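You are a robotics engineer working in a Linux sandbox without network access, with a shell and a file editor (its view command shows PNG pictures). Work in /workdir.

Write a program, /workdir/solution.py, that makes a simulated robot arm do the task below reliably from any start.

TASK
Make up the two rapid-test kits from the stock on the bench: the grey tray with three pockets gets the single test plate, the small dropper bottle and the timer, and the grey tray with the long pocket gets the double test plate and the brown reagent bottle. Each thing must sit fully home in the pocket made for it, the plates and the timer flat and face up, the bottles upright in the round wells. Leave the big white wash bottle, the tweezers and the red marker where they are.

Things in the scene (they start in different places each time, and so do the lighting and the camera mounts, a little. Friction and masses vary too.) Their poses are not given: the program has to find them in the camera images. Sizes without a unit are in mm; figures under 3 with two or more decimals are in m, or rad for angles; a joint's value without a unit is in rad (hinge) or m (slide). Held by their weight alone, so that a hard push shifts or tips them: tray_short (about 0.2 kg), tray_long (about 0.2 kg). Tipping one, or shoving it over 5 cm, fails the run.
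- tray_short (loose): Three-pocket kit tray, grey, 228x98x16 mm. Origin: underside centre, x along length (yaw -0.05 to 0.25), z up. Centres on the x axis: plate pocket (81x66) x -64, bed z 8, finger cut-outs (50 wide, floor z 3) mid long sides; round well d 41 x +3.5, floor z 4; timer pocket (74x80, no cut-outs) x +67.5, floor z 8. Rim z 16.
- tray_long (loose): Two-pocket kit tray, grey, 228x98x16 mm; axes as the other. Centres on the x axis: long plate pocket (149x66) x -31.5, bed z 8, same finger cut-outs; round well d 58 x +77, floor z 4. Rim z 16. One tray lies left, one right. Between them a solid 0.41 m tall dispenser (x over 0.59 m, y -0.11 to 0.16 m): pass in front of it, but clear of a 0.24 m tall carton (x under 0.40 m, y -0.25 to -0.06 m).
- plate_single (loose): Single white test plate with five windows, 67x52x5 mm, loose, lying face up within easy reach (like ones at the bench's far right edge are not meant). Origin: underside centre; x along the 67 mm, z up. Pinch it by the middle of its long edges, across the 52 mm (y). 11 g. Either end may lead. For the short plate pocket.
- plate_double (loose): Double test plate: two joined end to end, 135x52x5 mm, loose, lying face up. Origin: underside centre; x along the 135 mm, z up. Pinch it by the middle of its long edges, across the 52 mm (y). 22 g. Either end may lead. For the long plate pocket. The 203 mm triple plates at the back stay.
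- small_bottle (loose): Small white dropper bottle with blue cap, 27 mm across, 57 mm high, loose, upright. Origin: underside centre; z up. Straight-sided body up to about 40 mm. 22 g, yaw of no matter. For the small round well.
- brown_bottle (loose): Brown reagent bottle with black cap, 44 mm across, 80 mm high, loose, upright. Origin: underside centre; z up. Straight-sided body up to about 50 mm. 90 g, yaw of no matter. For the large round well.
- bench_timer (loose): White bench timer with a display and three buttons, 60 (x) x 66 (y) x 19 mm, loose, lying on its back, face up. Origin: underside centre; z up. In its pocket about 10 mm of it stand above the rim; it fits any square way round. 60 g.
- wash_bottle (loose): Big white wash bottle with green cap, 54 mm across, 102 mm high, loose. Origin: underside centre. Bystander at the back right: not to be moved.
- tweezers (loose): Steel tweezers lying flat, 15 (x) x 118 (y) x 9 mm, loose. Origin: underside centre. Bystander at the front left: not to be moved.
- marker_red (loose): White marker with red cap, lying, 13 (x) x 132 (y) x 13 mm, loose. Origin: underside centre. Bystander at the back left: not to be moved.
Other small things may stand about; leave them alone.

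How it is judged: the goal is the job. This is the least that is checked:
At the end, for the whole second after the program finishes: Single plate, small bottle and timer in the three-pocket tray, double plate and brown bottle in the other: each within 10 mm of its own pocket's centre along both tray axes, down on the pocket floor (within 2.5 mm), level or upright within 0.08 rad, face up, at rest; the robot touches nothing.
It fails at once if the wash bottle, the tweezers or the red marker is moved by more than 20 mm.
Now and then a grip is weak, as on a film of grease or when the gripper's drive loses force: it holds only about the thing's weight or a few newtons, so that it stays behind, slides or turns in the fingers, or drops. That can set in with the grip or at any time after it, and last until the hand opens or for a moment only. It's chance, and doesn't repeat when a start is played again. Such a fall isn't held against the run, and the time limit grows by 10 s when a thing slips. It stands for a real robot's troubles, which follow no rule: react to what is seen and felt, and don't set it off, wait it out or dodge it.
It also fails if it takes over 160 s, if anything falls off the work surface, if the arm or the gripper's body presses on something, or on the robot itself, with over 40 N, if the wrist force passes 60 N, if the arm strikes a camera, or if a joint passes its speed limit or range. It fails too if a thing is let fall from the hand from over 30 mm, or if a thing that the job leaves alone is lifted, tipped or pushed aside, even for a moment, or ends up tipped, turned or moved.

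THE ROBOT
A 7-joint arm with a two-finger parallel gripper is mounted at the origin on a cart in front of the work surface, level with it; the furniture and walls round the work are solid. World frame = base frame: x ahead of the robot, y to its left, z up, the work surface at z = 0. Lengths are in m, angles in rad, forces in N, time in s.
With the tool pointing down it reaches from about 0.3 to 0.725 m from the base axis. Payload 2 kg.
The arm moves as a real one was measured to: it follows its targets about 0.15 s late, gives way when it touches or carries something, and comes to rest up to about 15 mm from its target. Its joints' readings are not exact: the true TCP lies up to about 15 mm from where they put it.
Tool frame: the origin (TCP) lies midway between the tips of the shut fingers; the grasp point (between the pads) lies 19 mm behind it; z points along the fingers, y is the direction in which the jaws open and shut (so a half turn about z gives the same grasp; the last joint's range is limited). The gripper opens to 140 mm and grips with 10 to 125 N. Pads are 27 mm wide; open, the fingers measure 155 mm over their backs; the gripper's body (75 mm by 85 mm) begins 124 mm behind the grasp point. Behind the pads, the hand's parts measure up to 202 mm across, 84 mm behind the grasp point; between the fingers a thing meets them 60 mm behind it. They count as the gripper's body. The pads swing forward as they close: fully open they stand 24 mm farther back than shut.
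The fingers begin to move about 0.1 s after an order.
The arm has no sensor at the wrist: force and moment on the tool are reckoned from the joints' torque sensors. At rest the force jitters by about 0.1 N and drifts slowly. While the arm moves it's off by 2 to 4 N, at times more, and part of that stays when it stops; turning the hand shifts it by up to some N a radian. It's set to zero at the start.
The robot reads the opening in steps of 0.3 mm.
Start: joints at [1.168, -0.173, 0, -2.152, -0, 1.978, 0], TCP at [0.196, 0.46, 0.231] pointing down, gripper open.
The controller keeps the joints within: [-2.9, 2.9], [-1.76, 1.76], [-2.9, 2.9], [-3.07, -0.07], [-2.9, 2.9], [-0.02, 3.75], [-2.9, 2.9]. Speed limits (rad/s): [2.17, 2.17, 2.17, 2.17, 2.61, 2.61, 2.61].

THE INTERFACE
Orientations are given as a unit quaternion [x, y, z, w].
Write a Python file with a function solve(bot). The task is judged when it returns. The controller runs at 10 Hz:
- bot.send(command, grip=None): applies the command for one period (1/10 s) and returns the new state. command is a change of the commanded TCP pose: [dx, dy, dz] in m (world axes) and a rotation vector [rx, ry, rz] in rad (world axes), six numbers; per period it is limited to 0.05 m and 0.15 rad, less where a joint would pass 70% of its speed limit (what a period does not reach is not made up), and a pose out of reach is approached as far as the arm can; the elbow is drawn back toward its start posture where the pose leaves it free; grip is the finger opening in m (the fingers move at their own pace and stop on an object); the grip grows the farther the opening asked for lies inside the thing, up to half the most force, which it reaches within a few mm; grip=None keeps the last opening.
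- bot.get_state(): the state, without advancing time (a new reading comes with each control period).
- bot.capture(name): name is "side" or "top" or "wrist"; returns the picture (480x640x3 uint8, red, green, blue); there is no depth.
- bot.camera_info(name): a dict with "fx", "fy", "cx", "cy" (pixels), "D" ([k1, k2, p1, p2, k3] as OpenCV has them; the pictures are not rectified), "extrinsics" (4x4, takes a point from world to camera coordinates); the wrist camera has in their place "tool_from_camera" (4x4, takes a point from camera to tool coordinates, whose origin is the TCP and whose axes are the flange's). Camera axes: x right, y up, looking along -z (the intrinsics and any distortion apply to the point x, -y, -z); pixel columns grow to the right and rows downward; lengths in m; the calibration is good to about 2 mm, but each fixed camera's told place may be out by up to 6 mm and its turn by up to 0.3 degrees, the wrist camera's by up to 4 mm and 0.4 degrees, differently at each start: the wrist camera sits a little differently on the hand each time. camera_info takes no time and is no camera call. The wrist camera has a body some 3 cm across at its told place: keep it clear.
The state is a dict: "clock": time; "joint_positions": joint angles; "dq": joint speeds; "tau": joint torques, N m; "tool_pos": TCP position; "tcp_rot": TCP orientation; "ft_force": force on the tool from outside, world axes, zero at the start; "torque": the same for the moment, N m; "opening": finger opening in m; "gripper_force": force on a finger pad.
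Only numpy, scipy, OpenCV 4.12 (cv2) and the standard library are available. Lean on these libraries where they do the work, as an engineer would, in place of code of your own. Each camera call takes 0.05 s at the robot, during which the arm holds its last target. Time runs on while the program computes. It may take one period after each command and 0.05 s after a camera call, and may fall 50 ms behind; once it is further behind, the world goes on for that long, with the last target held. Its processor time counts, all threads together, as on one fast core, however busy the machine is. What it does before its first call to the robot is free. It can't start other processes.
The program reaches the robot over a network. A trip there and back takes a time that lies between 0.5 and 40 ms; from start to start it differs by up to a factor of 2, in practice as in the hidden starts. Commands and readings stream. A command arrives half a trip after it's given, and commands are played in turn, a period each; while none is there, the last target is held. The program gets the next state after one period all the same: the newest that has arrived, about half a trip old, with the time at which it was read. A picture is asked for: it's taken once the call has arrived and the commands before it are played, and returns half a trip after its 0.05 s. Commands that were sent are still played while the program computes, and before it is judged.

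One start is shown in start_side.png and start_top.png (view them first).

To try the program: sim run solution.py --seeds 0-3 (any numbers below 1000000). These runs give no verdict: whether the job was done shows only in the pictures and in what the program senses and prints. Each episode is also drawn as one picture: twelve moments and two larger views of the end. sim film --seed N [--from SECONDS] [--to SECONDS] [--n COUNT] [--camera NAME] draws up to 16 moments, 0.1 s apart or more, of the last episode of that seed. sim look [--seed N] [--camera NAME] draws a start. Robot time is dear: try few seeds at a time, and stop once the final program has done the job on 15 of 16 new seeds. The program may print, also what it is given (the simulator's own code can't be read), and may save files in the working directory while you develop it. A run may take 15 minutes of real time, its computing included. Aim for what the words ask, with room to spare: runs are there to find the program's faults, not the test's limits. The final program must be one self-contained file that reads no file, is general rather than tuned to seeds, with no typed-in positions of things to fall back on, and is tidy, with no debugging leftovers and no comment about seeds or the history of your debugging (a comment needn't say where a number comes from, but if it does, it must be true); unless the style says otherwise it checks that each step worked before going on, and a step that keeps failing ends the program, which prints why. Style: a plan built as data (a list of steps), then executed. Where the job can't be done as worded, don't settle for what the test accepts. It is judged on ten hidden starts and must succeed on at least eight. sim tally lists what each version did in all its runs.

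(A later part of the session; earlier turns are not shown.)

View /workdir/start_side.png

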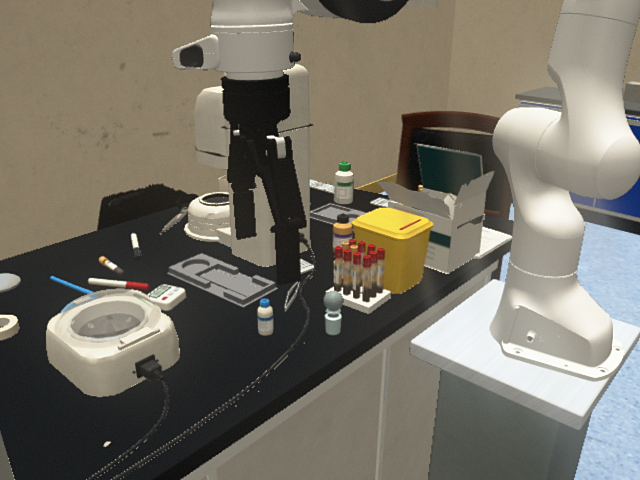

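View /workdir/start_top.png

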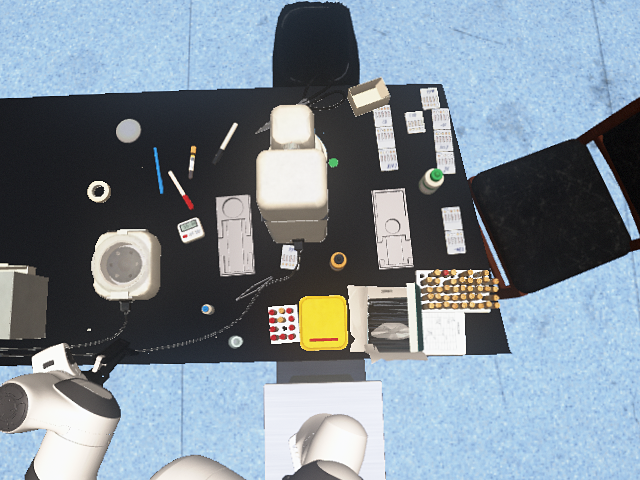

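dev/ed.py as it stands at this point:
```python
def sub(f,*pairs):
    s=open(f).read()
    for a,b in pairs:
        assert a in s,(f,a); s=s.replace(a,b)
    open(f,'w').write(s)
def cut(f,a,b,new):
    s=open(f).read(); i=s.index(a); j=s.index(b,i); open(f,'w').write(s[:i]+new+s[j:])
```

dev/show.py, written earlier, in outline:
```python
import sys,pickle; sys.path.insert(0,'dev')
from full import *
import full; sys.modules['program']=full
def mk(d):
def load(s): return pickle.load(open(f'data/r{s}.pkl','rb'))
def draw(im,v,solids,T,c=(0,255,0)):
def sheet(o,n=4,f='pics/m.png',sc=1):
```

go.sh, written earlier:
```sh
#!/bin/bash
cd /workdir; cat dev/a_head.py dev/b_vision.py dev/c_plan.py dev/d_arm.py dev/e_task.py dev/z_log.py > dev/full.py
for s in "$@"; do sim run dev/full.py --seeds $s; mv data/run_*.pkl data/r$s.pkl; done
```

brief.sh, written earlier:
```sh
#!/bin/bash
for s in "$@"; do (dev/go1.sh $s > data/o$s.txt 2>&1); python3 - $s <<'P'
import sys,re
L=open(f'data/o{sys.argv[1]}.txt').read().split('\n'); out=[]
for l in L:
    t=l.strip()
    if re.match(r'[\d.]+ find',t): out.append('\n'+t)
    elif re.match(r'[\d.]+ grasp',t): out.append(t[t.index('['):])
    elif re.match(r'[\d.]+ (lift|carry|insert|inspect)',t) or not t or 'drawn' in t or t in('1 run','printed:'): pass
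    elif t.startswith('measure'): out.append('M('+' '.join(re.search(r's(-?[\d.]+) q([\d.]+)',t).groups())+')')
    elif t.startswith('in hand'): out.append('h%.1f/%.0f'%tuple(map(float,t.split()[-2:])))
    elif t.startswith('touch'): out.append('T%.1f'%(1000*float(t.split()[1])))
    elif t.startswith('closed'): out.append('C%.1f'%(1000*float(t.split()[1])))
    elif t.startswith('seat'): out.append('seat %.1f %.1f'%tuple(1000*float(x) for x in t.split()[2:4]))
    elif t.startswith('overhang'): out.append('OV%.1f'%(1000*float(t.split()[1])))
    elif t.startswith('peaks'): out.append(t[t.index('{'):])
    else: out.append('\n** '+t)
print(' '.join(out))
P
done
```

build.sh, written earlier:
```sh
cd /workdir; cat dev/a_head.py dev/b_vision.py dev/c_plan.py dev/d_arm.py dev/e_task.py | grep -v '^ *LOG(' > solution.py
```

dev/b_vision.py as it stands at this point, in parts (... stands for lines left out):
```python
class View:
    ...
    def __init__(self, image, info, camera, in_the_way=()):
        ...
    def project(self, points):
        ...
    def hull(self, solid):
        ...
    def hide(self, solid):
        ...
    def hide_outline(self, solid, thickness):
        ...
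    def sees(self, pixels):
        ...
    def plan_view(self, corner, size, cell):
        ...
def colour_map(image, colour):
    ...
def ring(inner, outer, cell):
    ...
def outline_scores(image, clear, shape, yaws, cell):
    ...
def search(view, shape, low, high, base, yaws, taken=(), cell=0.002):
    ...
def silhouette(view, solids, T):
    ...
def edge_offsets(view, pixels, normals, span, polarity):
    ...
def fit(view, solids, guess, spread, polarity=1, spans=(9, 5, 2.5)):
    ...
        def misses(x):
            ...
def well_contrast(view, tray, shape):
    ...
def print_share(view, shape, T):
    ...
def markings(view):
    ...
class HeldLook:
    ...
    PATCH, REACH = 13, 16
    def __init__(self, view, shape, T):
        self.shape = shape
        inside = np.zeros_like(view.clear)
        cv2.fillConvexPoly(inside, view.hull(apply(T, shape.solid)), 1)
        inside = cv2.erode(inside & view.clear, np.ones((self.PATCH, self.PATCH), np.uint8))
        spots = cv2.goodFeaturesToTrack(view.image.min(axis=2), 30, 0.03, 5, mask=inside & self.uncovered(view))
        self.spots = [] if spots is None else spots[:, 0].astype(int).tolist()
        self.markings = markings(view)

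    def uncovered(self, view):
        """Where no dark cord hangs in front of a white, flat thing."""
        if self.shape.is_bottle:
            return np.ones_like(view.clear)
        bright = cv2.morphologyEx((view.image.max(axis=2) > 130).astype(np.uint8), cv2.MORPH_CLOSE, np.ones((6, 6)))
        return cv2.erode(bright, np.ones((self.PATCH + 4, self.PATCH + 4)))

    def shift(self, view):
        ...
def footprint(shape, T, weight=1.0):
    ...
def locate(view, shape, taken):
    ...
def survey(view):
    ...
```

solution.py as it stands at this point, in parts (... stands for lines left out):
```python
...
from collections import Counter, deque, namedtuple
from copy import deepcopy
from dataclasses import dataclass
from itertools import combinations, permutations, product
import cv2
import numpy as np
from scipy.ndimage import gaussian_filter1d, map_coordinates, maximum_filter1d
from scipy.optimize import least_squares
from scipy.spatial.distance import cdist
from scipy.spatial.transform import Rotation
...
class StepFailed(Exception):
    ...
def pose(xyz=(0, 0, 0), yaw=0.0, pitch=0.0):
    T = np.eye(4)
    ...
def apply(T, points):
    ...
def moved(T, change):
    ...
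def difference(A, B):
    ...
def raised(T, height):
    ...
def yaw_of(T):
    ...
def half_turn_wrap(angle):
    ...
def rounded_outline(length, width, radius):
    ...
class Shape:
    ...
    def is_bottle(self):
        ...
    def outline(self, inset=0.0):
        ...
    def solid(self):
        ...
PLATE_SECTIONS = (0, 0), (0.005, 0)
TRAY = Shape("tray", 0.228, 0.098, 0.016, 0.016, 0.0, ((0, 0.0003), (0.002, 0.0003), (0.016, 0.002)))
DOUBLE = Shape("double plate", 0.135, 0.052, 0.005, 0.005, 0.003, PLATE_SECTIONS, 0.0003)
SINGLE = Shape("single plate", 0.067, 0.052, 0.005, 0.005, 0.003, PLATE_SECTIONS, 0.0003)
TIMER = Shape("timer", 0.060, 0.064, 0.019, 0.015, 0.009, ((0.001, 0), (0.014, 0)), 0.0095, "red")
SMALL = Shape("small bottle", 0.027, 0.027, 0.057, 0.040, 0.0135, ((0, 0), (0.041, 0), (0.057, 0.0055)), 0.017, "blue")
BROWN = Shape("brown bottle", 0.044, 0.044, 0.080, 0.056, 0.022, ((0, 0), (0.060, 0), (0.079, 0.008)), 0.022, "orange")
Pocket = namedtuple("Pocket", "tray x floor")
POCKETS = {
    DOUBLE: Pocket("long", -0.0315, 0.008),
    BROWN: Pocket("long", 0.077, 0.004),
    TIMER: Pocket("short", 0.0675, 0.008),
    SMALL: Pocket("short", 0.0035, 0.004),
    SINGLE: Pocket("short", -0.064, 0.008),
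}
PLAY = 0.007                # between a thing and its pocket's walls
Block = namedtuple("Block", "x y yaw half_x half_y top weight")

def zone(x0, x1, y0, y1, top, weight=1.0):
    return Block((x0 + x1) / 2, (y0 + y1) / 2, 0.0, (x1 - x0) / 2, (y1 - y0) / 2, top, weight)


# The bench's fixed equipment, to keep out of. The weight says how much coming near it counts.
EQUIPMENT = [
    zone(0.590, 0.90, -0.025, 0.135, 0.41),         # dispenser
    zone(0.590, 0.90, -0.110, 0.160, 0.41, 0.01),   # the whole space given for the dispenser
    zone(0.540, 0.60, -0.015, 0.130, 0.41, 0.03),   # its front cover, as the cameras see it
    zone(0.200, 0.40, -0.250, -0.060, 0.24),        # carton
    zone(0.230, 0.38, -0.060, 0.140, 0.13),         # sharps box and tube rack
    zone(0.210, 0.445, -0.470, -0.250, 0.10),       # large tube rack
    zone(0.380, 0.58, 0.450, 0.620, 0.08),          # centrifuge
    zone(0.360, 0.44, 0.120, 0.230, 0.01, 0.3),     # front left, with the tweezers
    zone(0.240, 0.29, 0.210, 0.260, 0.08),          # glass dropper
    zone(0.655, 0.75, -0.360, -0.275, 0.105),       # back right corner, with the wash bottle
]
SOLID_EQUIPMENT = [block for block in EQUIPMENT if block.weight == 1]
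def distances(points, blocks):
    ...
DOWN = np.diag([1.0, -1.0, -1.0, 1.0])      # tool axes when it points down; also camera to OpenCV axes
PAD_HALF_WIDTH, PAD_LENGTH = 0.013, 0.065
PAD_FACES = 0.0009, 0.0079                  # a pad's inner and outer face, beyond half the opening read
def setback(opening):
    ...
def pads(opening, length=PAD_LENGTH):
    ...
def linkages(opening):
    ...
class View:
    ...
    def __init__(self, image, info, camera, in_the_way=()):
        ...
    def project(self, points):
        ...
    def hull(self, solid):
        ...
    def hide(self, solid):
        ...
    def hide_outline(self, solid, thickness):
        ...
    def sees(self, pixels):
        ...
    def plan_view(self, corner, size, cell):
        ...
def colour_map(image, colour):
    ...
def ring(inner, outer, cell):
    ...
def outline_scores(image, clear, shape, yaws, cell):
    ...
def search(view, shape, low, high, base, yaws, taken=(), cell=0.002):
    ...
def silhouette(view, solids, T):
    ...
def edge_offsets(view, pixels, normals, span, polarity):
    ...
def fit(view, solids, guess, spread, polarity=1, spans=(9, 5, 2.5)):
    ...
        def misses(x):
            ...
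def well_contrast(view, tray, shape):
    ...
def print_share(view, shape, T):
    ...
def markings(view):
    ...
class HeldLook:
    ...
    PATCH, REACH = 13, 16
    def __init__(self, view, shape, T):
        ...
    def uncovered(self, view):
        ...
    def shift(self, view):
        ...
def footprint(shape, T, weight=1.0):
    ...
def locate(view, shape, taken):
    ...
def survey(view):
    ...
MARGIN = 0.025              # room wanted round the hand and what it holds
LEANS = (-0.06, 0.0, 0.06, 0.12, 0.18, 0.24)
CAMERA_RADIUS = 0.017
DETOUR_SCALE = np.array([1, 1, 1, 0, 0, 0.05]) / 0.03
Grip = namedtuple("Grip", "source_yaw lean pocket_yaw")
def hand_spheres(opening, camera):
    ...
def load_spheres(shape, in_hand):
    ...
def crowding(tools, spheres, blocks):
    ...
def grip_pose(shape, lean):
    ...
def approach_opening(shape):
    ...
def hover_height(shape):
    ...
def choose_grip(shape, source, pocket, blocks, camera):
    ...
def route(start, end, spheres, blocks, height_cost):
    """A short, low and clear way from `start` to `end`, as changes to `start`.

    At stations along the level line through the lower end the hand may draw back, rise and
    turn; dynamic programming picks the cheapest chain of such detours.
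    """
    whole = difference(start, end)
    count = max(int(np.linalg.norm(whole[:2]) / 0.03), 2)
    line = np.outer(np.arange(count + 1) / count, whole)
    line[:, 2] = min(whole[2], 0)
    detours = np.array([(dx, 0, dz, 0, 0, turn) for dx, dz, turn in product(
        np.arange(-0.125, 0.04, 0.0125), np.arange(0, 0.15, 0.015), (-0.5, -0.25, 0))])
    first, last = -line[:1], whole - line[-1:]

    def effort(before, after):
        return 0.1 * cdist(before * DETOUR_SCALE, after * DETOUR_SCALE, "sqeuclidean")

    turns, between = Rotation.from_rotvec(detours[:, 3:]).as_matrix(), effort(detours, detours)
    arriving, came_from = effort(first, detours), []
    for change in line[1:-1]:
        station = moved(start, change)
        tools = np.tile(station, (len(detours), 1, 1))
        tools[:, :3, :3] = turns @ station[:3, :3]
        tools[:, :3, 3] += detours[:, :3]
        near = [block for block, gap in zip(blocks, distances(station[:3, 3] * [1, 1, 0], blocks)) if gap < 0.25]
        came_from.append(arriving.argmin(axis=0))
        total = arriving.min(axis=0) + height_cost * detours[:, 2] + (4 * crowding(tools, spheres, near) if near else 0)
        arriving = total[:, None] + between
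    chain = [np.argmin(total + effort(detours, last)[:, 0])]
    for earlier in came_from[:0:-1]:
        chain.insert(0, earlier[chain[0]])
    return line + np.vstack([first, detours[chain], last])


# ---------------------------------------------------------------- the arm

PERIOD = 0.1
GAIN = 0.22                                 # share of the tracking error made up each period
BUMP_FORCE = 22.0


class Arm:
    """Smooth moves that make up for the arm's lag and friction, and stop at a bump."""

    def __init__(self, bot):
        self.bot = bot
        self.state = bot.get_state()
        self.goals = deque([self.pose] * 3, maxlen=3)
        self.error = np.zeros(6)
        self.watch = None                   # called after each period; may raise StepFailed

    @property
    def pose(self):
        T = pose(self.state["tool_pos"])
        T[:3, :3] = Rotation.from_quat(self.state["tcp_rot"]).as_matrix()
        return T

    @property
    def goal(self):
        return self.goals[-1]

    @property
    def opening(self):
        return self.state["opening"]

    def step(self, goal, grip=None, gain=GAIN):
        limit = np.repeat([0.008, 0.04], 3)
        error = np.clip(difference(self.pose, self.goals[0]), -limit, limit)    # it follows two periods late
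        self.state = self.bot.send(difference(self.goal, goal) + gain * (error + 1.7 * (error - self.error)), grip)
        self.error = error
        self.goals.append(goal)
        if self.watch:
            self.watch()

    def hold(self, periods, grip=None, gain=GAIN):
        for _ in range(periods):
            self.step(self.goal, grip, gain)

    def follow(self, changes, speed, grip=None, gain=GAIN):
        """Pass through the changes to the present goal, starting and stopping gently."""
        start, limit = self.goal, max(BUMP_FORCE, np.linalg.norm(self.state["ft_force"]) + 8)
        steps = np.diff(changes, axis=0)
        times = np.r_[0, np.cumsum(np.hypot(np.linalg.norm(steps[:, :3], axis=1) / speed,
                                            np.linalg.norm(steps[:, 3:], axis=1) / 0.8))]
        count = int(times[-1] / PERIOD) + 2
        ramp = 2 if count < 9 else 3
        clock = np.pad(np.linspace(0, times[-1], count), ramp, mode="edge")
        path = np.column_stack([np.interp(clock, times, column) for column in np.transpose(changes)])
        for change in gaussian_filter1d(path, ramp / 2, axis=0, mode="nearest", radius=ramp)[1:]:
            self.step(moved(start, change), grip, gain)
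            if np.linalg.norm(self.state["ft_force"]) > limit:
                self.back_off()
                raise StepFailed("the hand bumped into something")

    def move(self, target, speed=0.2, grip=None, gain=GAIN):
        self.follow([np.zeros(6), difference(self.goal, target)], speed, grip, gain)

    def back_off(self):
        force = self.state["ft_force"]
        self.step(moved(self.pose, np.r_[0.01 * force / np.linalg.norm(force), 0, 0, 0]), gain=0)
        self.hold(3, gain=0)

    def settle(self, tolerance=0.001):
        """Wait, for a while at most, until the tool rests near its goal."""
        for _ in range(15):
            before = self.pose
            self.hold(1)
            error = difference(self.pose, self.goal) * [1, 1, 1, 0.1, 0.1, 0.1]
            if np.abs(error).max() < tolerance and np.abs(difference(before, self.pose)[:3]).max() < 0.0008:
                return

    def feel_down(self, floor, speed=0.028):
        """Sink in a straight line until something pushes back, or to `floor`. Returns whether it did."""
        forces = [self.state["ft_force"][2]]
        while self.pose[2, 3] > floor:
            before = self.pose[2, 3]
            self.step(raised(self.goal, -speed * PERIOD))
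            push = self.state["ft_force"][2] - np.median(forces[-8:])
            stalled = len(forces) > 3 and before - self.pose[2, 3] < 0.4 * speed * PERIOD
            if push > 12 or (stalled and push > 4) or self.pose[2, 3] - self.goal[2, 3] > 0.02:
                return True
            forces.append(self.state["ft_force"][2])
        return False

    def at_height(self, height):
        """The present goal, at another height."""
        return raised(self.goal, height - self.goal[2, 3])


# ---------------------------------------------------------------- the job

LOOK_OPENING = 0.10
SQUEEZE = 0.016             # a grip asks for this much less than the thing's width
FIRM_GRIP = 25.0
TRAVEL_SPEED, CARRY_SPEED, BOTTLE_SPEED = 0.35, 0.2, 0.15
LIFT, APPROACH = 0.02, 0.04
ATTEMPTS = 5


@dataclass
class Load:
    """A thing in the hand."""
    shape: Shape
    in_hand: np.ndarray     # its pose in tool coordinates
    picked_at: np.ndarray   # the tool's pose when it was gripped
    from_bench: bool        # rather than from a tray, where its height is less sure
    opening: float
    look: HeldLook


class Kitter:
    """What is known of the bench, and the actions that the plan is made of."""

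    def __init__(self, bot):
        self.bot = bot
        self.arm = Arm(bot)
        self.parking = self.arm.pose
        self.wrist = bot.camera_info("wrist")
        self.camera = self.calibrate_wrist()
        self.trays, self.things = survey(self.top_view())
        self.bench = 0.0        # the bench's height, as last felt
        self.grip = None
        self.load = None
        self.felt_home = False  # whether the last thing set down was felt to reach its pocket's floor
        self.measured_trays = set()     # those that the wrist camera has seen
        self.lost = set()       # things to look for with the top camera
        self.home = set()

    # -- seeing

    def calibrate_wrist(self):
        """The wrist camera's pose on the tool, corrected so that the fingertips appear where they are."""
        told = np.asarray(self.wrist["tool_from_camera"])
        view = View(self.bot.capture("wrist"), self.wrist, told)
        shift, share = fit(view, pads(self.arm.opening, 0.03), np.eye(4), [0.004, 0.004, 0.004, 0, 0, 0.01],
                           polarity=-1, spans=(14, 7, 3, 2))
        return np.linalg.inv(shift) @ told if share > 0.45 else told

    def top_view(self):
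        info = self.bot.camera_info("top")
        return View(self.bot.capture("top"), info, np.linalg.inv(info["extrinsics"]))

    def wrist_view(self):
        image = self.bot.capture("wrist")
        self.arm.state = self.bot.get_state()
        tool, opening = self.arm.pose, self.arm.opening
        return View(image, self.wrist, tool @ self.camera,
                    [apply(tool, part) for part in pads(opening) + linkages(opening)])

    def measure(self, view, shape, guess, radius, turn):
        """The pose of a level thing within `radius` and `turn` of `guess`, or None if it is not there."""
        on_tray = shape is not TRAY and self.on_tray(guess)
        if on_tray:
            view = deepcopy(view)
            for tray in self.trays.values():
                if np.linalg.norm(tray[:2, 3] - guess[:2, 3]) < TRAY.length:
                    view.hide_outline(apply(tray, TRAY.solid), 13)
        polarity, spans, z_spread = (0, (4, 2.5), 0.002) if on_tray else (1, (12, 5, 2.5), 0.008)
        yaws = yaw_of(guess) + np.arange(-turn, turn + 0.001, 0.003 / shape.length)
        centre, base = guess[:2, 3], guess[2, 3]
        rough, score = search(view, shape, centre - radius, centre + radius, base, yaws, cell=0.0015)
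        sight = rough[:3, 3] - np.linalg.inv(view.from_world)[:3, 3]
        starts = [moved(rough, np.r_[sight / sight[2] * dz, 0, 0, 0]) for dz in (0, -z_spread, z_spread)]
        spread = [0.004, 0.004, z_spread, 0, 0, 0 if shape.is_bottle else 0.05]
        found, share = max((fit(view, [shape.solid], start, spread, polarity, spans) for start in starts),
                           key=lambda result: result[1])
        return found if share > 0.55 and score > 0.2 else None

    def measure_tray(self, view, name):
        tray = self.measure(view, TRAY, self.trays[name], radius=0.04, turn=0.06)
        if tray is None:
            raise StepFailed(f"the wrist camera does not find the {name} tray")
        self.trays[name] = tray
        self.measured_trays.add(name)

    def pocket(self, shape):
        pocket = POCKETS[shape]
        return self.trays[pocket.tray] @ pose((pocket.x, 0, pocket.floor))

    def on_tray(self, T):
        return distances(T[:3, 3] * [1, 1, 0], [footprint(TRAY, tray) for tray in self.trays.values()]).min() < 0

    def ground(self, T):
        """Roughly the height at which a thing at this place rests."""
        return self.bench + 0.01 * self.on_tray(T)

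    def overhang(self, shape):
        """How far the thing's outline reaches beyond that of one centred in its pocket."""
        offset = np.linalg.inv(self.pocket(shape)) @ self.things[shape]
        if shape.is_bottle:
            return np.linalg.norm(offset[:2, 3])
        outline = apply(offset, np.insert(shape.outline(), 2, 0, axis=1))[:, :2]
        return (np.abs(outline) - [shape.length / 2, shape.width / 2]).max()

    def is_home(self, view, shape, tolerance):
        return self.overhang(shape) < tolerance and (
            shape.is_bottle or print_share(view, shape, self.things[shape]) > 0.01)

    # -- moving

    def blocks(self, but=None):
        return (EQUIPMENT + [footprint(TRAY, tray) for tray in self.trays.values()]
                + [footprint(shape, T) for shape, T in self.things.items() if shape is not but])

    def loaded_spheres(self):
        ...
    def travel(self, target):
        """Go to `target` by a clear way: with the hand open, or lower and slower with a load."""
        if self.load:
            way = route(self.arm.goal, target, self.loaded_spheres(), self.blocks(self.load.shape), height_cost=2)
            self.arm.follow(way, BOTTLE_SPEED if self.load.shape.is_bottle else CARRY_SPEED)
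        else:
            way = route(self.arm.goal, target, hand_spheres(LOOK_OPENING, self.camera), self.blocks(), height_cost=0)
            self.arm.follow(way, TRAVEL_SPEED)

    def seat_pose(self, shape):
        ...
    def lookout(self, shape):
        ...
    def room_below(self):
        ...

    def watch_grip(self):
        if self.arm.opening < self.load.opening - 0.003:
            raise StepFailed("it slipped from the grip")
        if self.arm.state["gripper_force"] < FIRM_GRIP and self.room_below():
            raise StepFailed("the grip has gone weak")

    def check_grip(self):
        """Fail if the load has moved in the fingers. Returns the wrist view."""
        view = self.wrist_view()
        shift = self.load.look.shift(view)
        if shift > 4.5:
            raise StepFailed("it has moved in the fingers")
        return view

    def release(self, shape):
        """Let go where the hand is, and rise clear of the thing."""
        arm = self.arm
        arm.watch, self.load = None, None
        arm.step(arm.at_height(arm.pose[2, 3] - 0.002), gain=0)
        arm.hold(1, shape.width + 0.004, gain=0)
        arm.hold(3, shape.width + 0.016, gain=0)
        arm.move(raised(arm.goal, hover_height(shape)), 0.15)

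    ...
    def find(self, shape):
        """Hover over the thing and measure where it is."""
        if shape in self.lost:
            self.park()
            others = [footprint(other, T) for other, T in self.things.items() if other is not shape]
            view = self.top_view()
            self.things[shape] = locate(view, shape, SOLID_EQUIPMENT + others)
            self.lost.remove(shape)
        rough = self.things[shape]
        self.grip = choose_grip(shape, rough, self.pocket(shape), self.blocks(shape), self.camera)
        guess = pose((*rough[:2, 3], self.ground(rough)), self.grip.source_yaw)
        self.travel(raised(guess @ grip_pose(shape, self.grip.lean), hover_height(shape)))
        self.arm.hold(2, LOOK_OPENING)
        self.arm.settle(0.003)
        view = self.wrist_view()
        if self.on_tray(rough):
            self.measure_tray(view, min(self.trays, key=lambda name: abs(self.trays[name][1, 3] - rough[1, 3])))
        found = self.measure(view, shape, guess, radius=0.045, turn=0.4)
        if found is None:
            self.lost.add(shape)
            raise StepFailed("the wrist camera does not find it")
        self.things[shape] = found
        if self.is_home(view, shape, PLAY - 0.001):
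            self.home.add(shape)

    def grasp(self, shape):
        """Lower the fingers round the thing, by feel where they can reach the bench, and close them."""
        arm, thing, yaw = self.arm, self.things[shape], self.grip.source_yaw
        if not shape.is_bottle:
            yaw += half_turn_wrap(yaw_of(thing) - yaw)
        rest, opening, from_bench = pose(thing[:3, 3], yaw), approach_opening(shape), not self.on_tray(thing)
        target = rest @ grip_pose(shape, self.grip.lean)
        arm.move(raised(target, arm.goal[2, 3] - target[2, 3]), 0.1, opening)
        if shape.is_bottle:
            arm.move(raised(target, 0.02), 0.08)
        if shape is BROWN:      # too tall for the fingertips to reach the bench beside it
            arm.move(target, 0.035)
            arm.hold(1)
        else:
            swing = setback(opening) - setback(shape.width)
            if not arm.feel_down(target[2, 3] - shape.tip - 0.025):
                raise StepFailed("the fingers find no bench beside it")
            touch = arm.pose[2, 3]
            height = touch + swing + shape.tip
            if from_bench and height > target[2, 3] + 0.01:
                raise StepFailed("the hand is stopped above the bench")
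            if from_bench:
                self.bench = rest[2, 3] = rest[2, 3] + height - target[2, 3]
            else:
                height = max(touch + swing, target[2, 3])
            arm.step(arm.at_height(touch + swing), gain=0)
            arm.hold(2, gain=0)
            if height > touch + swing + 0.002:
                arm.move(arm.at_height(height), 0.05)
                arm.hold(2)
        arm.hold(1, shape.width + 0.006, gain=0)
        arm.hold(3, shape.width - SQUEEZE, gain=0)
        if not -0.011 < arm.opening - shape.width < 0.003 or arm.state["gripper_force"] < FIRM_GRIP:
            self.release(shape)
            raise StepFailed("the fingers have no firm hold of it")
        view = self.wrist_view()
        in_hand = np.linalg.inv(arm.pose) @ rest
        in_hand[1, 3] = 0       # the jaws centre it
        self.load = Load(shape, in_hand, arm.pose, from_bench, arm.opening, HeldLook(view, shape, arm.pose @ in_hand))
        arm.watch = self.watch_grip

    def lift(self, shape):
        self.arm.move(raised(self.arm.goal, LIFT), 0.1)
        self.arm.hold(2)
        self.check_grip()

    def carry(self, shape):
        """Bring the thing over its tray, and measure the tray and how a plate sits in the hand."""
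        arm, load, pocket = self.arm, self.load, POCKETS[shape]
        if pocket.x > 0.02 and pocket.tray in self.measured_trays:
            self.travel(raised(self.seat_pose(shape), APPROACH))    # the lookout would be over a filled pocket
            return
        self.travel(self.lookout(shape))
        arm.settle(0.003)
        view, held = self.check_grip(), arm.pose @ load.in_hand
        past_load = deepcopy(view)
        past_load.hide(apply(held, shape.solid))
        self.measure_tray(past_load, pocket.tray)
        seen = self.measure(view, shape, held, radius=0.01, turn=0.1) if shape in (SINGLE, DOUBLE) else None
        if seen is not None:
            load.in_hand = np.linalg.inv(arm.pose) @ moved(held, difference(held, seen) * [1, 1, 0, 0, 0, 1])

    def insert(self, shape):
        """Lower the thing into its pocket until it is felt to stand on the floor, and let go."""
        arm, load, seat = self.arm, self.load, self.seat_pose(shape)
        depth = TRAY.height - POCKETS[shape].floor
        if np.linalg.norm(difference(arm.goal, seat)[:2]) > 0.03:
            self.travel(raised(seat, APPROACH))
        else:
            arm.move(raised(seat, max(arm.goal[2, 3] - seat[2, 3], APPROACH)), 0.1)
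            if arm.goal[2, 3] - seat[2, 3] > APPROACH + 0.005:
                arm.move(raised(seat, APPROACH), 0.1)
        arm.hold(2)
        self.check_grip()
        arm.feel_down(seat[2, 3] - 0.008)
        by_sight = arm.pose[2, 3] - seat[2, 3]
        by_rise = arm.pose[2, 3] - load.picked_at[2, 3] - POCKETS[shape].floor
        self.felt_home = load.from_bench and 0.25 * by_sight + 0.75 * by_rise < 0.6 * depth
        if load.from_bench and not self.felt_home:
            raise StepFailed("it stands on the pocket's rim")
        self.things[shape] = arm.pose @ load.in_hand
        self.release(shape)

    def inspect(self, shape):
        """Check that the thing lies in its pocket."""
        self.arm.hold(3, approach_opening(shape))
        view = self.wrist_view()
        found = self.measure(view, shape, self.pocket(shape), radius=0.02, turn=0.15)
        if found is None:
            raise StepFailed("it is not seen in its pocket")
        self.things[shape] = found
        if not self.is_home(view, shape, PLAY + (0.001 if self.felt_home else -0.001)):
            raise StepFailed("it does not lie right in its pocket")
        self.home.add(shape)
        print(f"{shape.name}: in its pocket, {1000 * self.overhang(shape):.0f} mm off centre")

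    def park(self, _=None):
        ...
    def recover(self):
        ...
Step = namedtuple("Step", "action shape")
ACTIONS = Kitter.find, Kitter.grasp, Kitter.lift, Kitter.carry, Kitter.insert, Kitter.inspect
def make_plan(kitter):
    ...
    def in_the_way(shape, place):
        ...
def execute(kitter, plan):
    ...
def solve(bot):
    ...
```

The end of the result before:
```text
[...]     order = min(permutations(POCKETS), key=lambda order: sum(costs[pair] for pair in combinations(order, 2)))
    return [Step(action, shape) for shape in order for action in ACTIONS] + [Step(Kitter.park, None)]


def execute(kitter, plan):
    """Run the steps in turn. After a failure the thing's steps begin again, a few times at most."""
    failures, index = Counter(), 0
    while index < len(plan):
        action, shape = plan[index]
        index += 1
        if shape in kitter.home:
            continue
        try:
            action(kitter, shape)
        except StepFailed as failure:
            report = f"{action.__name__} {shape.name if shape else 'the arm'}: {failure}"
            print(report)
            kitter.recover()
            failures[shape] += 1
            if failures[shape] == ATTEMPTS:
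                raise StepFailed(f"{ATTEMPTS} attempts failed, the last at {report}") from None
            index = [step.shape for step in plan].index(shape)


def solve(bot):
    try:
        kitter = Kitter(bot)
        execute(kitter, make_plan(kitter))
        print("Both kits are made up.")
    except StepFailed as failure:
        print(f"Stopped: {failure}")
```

```bash
cd /workdir; python3 - <<'E'
import sys; sys.path.insert(0,'dev')
from ed import *
f='dev/e_task.py'
cut(f,"    def check_grip","    def release",'''    def check_grip(self, over_tray):
        """Fail if the load has moved in the fingers. Returns the wrist view.

        A bottle that has slid over its tray still hangs upright, and its well is the nearest safe place.
        """
        view, load = self.wrist_view(), self.load
        shift = load.look.shift(view)
        LOG("in hand", self.load.shape.name, float(shift), self.arm.state["gripper_force"], view)
        if shift > SLIP_PIXELS:
            if not (over_tray and load.shape.is_bottle):
                raise StepFailed("it has moved in the fingers")
            load.sure_height = False
        return view

''')
cut(f,"    def is_home","    # -- moving",'''    def confirm_home(self, view, shape, tolerance):
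        """Whether the thing is seen within its pocket, face up; if so it is done with."""
        overhang = self.overhang(shape)
        if overhang < tolerance and (shape.is_bottle or print_share(view, shape, self.things[shape]) > 0.01):
            self.home.add(shape)
            print(f"{shape.name}: in its pocket, {1000 * overhang:.0f} mm off centre")
        return shape in self.home

''')
cut(f,"        self.bench = 0.0 ","    # -- seeing",'''        self.bench = 0.0                # the bench's height, as last felt
        self.grip = None
        self.load = None
        self.felt_home = False          # whether the last thing was felt to reach its pocket's floor
        self.measured_trays = set()     # those that the wrist camera has seen
        self.lost = set()               # things to look for with the top camera
        self.home = set()

''')
sub(f,("    from_bench: bool        # rather than from a tray, where its height is less sure","    sure_height: bool       # not so if it was taken off a tray, or has slid"),
 ("load.from_bench","load.sure_height"),
 ("        self.arm.hold(2)\n        self.check_grip()","        self.arm.hold(2)\n        self.check_grip(over_tray=False)"),
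 ("        arm.hold(2)\n        self.check_grip()","        arm.hold(2)\n        self.check_grip(over_tray=True)"),
 ("self.check_grip(), arm.pose","self.check_grip(over_tray=True), arm.pose"),
 ("        if self.is_home(view, shape, PLAY - 0.001):\n            self.home.add(shape)\n","        self.confirm_home(view, shape, PLAY - 0.001)        # one that was dropped may have fallen in\n"),
 ("if not self.is_home(","if not self.confirm_home("),
 ("""        self.home.add(shape)
        print(f"{shape.name}: in its pocket, {1000 * self.overhang(shape):.0f} mm off centre")
""",""),
 ("FIRM_GRIP = 25.0\n","FIRM_GRIP = 25.0            # pad force in N\nSLIP_PIXELS = 4.5\n"),
 ("LIFT, APPROACH = 0.02, 0.04\n","LIFT = 0.02                 # things are carried this low where the way is clear\nAPPROACH = 0.04             # the straight way down into a pocket\n"),
 ("settle(0.003)","settle()"),
 ("            view = self.top_view()\n            LOG(\"recover\", view)\n            self.things[shape] = locate(view,","            self.things[shape] = locate(self.top_view(),"),
 ("with the hand open, or lower and slower with a load","lower and slower with a load"),
 ("    def lift(self, shape):\n","    def lift(self, shape):\n        \"\"\"Raise the thing off the bench and see that it came along.\"\"\"\n"))
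sub('dev/d_arm.py',("tolerance=0.001","tolerance=0.003"),
 ("BUMP_FORCE = 22.0","DAMPING = 1.7                               # weight of the error's change, against the error itself\nBUMP_FORCE = 22.0"),
 ("        self.state = self.bot.send(difference(self.goal, goal) + gain * (error + 1.7 * (error - self.error)), grip)","        correction = gain * (error + DAMPING * (error - self.error))\n        self.state = self.bot.send(difference(self.goal, goal) + correction, grip)"),
 ("changes, speed, grip=None, gain=GAIN","changes, speed, grip=None"),("self.step(moved(start, change), grip, gain)","self.step(moved(start, change), grip)"),
 ("target, speed=0.2, grip=None, gain=GAIN","target, speed, grip=None"),("target)], speed, grip, gain)","target)], speed, grip)"),
 ("    def step(self, goal, grip=None, gain=GAIN):\n","    def step(self, goal, grip=None, gain=GAIN):\n        \"\"\"One period toward `goal`. In contact the gain is 0, so that no force is wound up.\"\"\"\n"))
sub('dev/a_head.py',("0.41),         # dispenser","0.41),         # the dispenser's column"))
E
sh dev/build.sh; dev/go.sh; awk 'length>120' solution.py; grep -n LOG solution.py; python3 -c "import solution"; sim run solution.py --seeds 100-103
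```

```text
seed 100: ran (99.81 s, 4.63 s of it while the program computed)
  peaks (forces smoothed over 0.04 s; joint_speed as a share of its limit): {'wrist_N': 16.32, 'joint_speed': 0.41}
  printed:
    brown bottle: in its pocket, 2 mm off centre
    lift double plate: the grip has gone weak
    lift double plate: the grip has gone weak
    double plate: in its pocket, 2 mm off centre
    lift single plate: it has moved in the fingers
    single plate: in its pocket, 1 mm off centre
    small bottle: in its pocket, 3 mm off centre
    timer: in its pocket, 1 mm off centre
    Both kits are made up.
seed 101: ran (96.79 s, 4.72 s of it while the program computed)
  peaks (forces smoothed over 0.04 s; joint_speed as a share of its limit): {'wrist_N': 12.8, 'joint_speed': 0.67}
  printed:
    brown bottle: in its pocket, 3 mm off centre
    timer: in its pocket, 3 mm off centre
    lift small bottle: the grip has gone weak
    small bottle: in its pocket, 3 mm off centre
    double plate: in its pocket, 1 mm off centre
    single plate: in its pocket, 2 mm off centre
    Both kits are made up.
seed 102: ran (84.65 s, 4.53 s of it while the program computed)
  peaks (forces smoothed over 0.04 s; joint_speed as a share of its limit): {'wrist_N': 12.42, 'joint_speed': 0.45}
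  printed:
    timer: in its pocket, 1 mm off centre
    small bottle: in its pocket, 2 mm off centre
    single plate: in its pocket, 1 mm off centre
    brown bottle: in its pocket, 1 mm off centre
    double plate: in its pocket, 1 mm off centre
    Both kits are made up.
seed 103: ran (88.47 s, 4.42 s of it while the program computed)
  peaks (forces smoothed over 0.04 s; joint_speed as a share of its limit): {'wrist_N': 16.21, 'joint_speed': 0.55}
  printed:
    single plate: in its pocket, 1 mm off centre
    timer: in its pocket, 1 mm off centre
    double plate: in its pocket, 1 mm off centre
    small bottle: in its pocket, 3 mm off centre
    brown bottle: in its pocket, 1 mm off centre
    Both kits are made up.
seed 100 drawn, picture: /workdir/pics/film_42_100.png
seed 101 drawn, picture: /workdir/pics/film_42_101.png
seed 102 drawn, picture: /workdir/pics/film_42_102.png
seed 103 drawn, picture: /workdir/pics/film_42_103.png
4 run
```

View /workdir/pics/film_42_100.png

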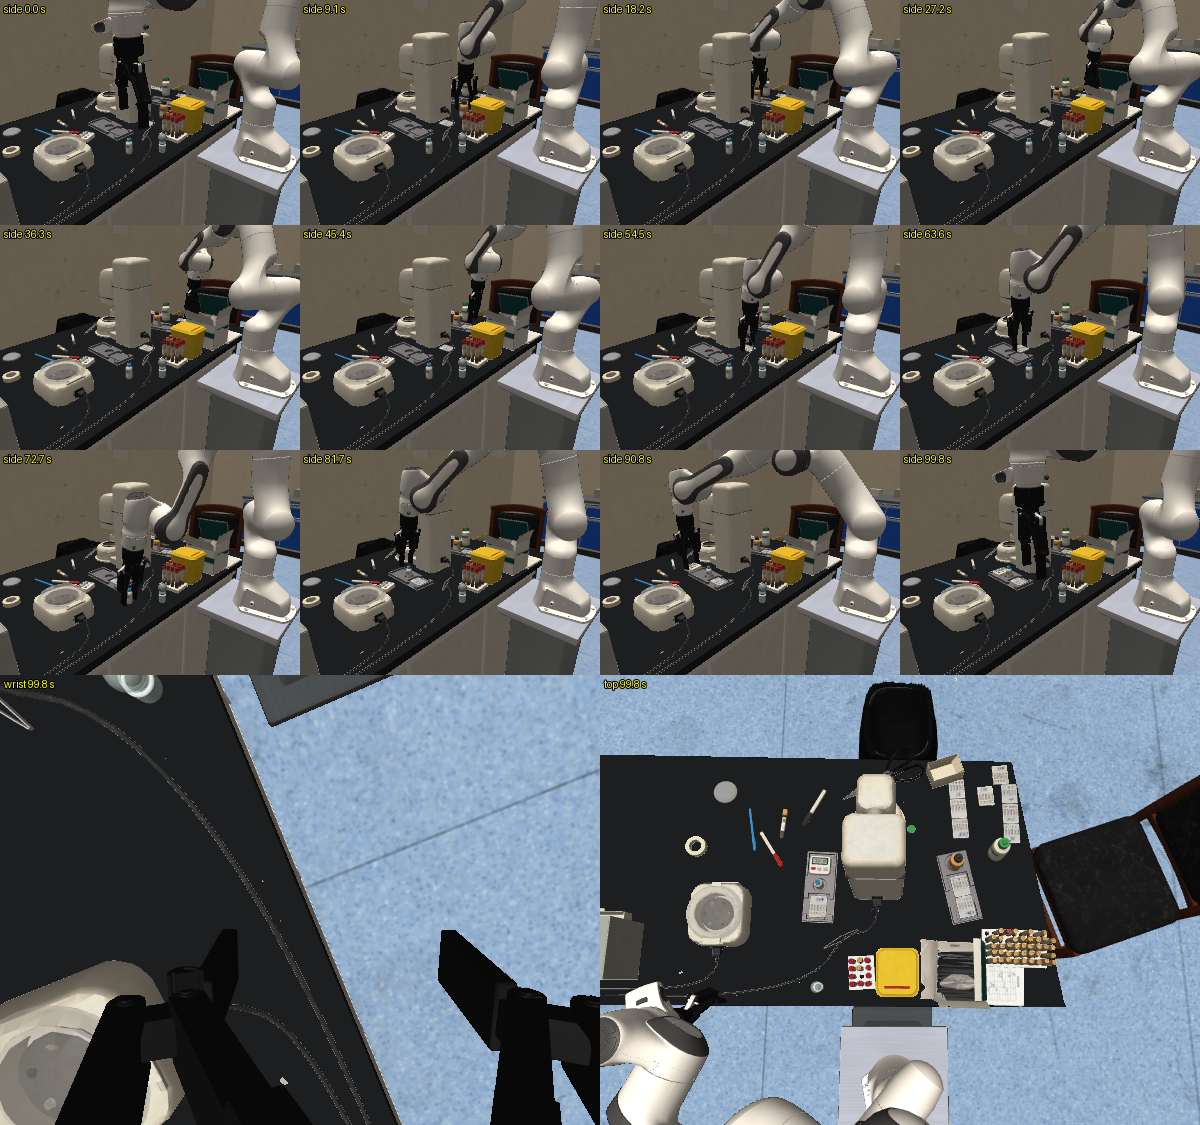

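```bash
cd /workdir; sim film --seed 100 --from 51.5 --to 59 --n 16 --camera wrist
```

```text
picture: /workdir/pics/part_2_100.png
```

View /workdir/pics/part_2_100.png

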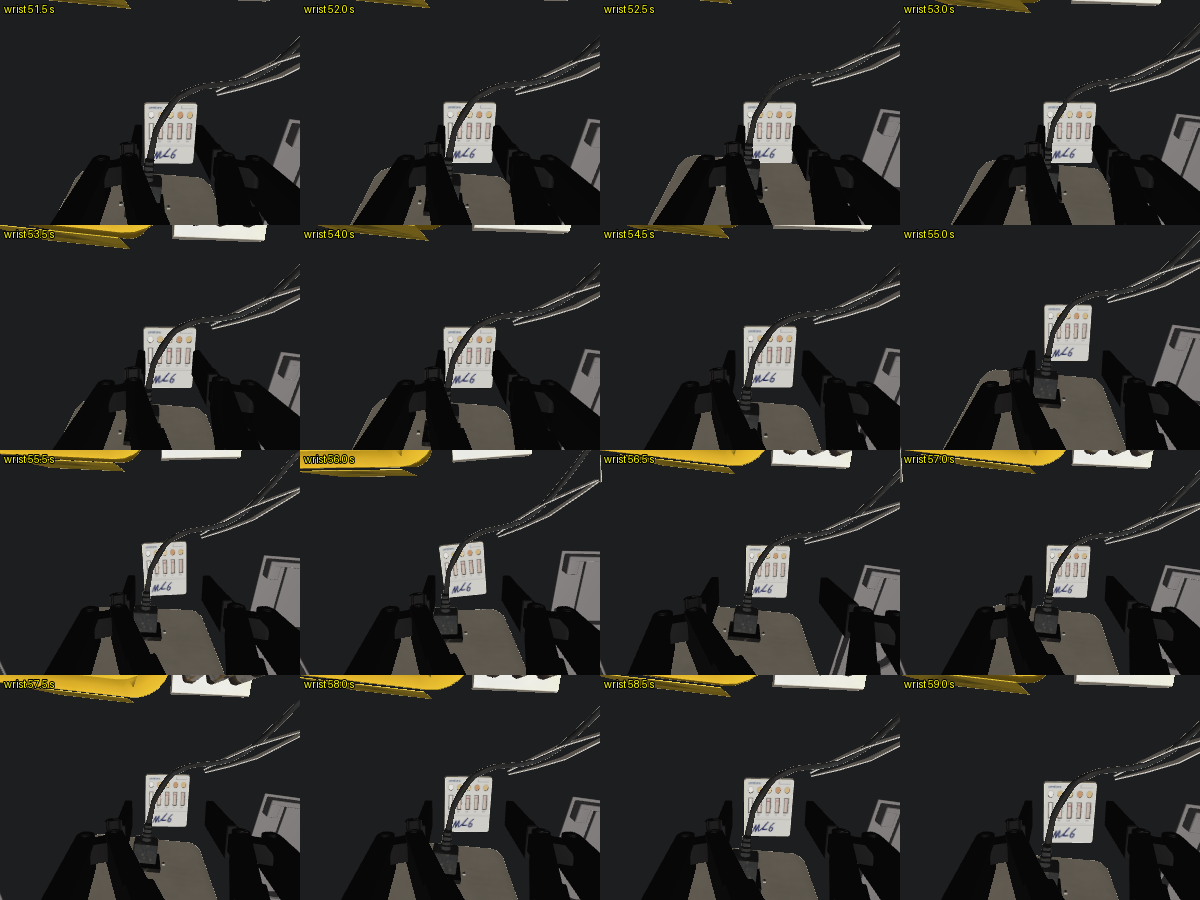

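```bash
cd /workdir; sed "s/    order = min(permutations(POCKETS), key.*/    order = [SINGLE]*1/" dev/full.py > dev/cur.py; sim run dev/cur.py --seeds 100 | grep -E "in hand|lift|seed|pocket"; mv data/run_*.pkl data/r100.pkl; cat > dev/t10.py <<'E'
import sys; sys.path.insert(0,'dev')
from show import *
o=[]
for s in sys.argv[1:]:
  for tag,t,a in load(s)[0]:
    if tag=='measure' and a[5]!='tray': T=a[2]; new=True
    if tag=='in hand' and a[0]=='single plate' and len(o)<8:
        v=mk(a[3]); sh=SH[a[0]]
        if new: look=HeldLook(v,sh,T); new=False
        im=v.image[...,::-1].copy(); im[look.uncovered(v)==0,0]=255
        for p in look.spots: cv2.circle(im,p,1,(0,0,255),-1)
        print(len(look.spots),look.shift(v))
        o+= [cv2.resize(x[190:380,280:450],None,fx=2.5,fy=2.5) for x in (im,np.dstack([markings(v)]*3))]
sheet(o,4)
E
python3 dev/t10.py 100
```

View /workdir/pics/m.png

```text
seed 100: ran (21.33 s, 3.3 s of it while the program computed)
        in hand single plate 0.0 62.5606
      9.4 lift single plate 
        in hand single plate 0.0 61.8024
        in hand single plate 0.0 61.8036
        in hand single plate 0.0 61.8295
    single plate: in its pocket, 1 mm off centre
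seed 100 drawn, picture: /workdir/pics/film_43_100.png
27 0.0
27 0.0
27 0.0
30 0.0
```

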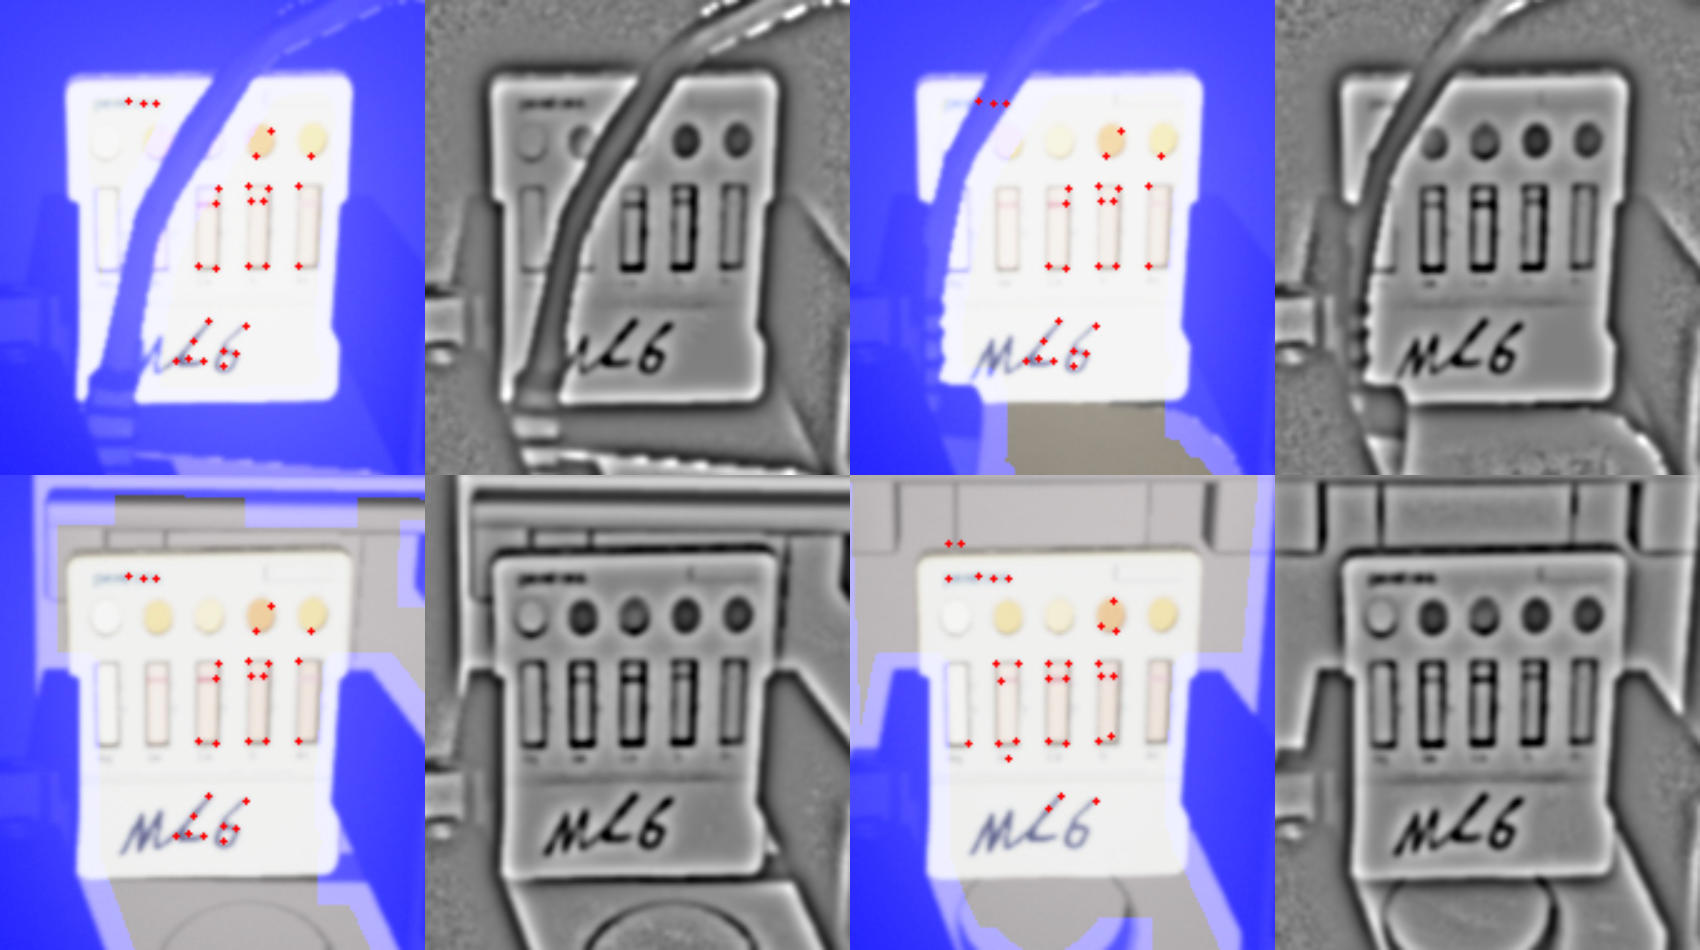

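```bash
cd /workdir; cp dev/full.py dev/old.py; python3 - <<'E'
import sys; sys.path.insert(0,'dev')
from ed import *
sub('dev/b_vision.py',("        spots = cv2.goodF","        self.white = np.percentile(view.image.max(axis=2)[inside > 0], 80) if inside.any() else 255\n        spots = cv2.goodF"),
("        bright = cv2.morphologyEx((view.image.max(axis=2) > 130).astype(np.uint8), cv2.MORPH_CLOSE, np.ones((6, 6)))\n","        bright = (view.image.max(axis=2) > 0.7 * self.white).astype(np.uint8)\n        bright = cv2.morphologyEx(bright, cv2.MORPH_CLOSE, np.ones((6, 6)))\n"))
E
dev/brief.sh 100; cat > dev/t11.py <<'E'
import sys; sys.path.insert(0,'dev')
from show import *
import old
for s in sys.argv[1:]:
  out=[]; held=False
  for tag,t,a in load(s)[0]:
    if tag=='step' and a[0]=='grasp': new=True; T=last
    if tag=='measure' and a[5]!='tray': last=a[2]
    if tag=='in hand' and 'bottle' not in a[0]:
        v=mk(a[3]); sh=SH[a[0]]
        if new: look=HeldLook(v,sh,T); lo=old.HeldLook(v,sh,T); new=False; out.append('| %s n%d/%d w%d'%(sh.name[:3],len(look.spots),len(lo.spots),look.white))
        else:
            u=look.uncovered(v); out.append('%.1f/%.1f(%d)'%(look.shift(v),lo.shift(v),sum(u[y,x] for x,y in look.spots)))
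  print(s,*out)
E
python3 dev/t11.py 100 4 5 6 7 9 10 11 12 13
```

```text

** seed 100: ran (78.36 s, 4.12 s of it while the program computed) {'wrist_N': 14.69, 'joint_speed': 0.41} 
0.0 find brown bottle M(0.57 0.90) [-0.45, 0.12, -0.15] C40.8 h0.0/62 h0.0/62 h0.0/62 M(0.48 0.90) h0.0/62 seat 2.0 1.7 M(0.61 0.98) OV2.0 
** brown bottle: in its pocket, 2 mm off centre 
19.4 find double plate M(0.84 0.99) [0.24, 0.12, 0.22] T-0.1 C47.6 h0.0/64 h0.0/64 h0.0/64 M(0.46 0.93) M(0.43 0.99) h0.0/64 seat 2.0 -0.8 M(0.72 0.98) OV1.7 
** double plate: in its pocket, 2 mm off centre 
32.2 find single plate M(0.85 0.92) [0.07, 0.12, -0.04] T-0.0 C47.6 h0.0/63 h0.0/62 h0.0/62 M(0.31 0.93) M(0.47 0.99) h0.0/62 seat 2.7 0.6 M(0.57 1.00) OV1.1 
** single plate: in its pocket, 1 mm off centre 
45.5 find small bottle M(1.00 1.00) [0.0, 0.18, 0.0] T-4.2 C22.9 h0.0/62 h0.0/62 h1.0/62 M(0.52 0.83) h1.0/62 seat 1.9 0.9 M(1.00 0.98) OV3.1 
** small bottle: in its pocket, 3 mm off centre 
60.7 find timer M(0.87 0.99) [0.38, -0.06, -0.04] T0.7 C59.2 h0.0/63 h0.0/63 h0.0/63 seat 1.5 -1.5 M(0.82 0.90) OV0.9 
** timer: in its pocket, 1 mm off centre 
** Both kits are made up.
100 | dou n30/30 w232 0.0/0.0(30) 0.0/0.0(30) 0.0/0.0(30) | sin n8/28 w247 0.0/11.1(7) 0.0/13.4(8) 0.0/13.8(8) | tim n26/30 w243 0.0/0.0(26) 0.0/0.0(26)
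4 | dou n30/30 w234 0.0/0.0(30) 0.0/0.0(30) 0.0/0.0(30) | dou n30/30 w234 0.0/0.0(30) 0.0/0.0(30) 0.0/0.0(30) | tim n24/30 w244 0.0/0.0(24) 0.0/0.0(24) 0.0/0.0(24) | sin n30/30 w233 0.0/0.0(30) 0.0/0.0(30) 0.0/0.0(30)
5 | tim n24/24 w247 0.0/0.0(22) 0.0/0.0(20) 0.0/0.0(20) | dou n30/30 w234 0.0/0.0(23) 0.0/0.0(23) 0.0/0.0(30) | sin n30/30 w235 0.0/0.0(30) 0.0/0.0(30) 0.0/0.0(30)
6 | tim n24/30 w248 0.0/0.0(24) 0.0/0.0(24) 0.0/0.0(24) | dou n30/30 w236 0.0/0.0(30) 0.0/0.0(30) 0.0/0.0(30) | sin n30/30 w236 0.0/0.0(30) 0.0/0.0(30) 0.0/0.0(30)
7 | tim n20/20 w248 0.0/0.0(18) 0.0/0.0(18) 0.0/0.0(18) | sin n30/30 w241 0.0/0.0(30) 0.0/0.0(30) 0.0/0.0(30) | dou n30/30 w234 0.0/0.0(24) 0.0/0.0(23) 0.0/0.0(23)
9 | tim n22/28 w243 0.0/0.0(22) 0.0/0.0(22) 0.0/0.0(22) | dou n30/30 w233 0.0/0.0(30) 0.0/0.0(30) 0.0/0.0(30) | sin n30/30 w240 0.0/0.0(30) 0.0/0.0(29) 0.0/0.0(29)
10 | tim n30/30 w247 0.0/0.0(24) 0.0/0.0(26) 0.0/0.0(21) | dou n30/30 w236 0.0/0.0(30) 0.0/0.0(30) 0.0/0.0(30) | sin n30/30 w244 0.0/0.0(30) 0.0/0.0(30) 0.0/0.0(30)
11 | tim n28/30 w246 | tim n30/30 w246 0.0/0.0(30) 0.0/0.0(30) 0.0/0.0(29) | dou n30/30 w225 0.0/0.0(30) 0.0/0.0(30) 0.0/0.0(30) | sin n25/28 w239 0.0/0.0(19) | sin n30/30 w236 0.0/0.0(30) 0.0/0.0(30) 0.0/0.0(30)
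12 | sin n30/30 w245 0.0/0.0(30) 0.0/0.0(30) 0.0/0.0(30) | sin n30/30 w230 0.0/0.0(30) 0.0/0.0(30) 0.0/0.0(30) | tim n25/30 w248 0.0/0.0(23) 0.0/0.0(21) | dou n30/30 w234 0.0/0.0(30) | dou n30/30 w234 0.0/0.0(30) 0.0/0.0(30) 0.0/0.0(30)
13 | sin n30/30 w246 0.0/0.0(30) | sin n30/30 w246 0.0/0.0(30) 0.0/0.0(30) 0.0/0.0(30) | tim n28/28 w247 0.0/0.0(23) | tim n22/24 w244 0.0/0.0(22) 0.0/0.0(21) 0.0/0.0(21) | dou n30/30 w215 0.0/0.0(30) 0.0/0.0(30) 0.0/0.0(30)
```

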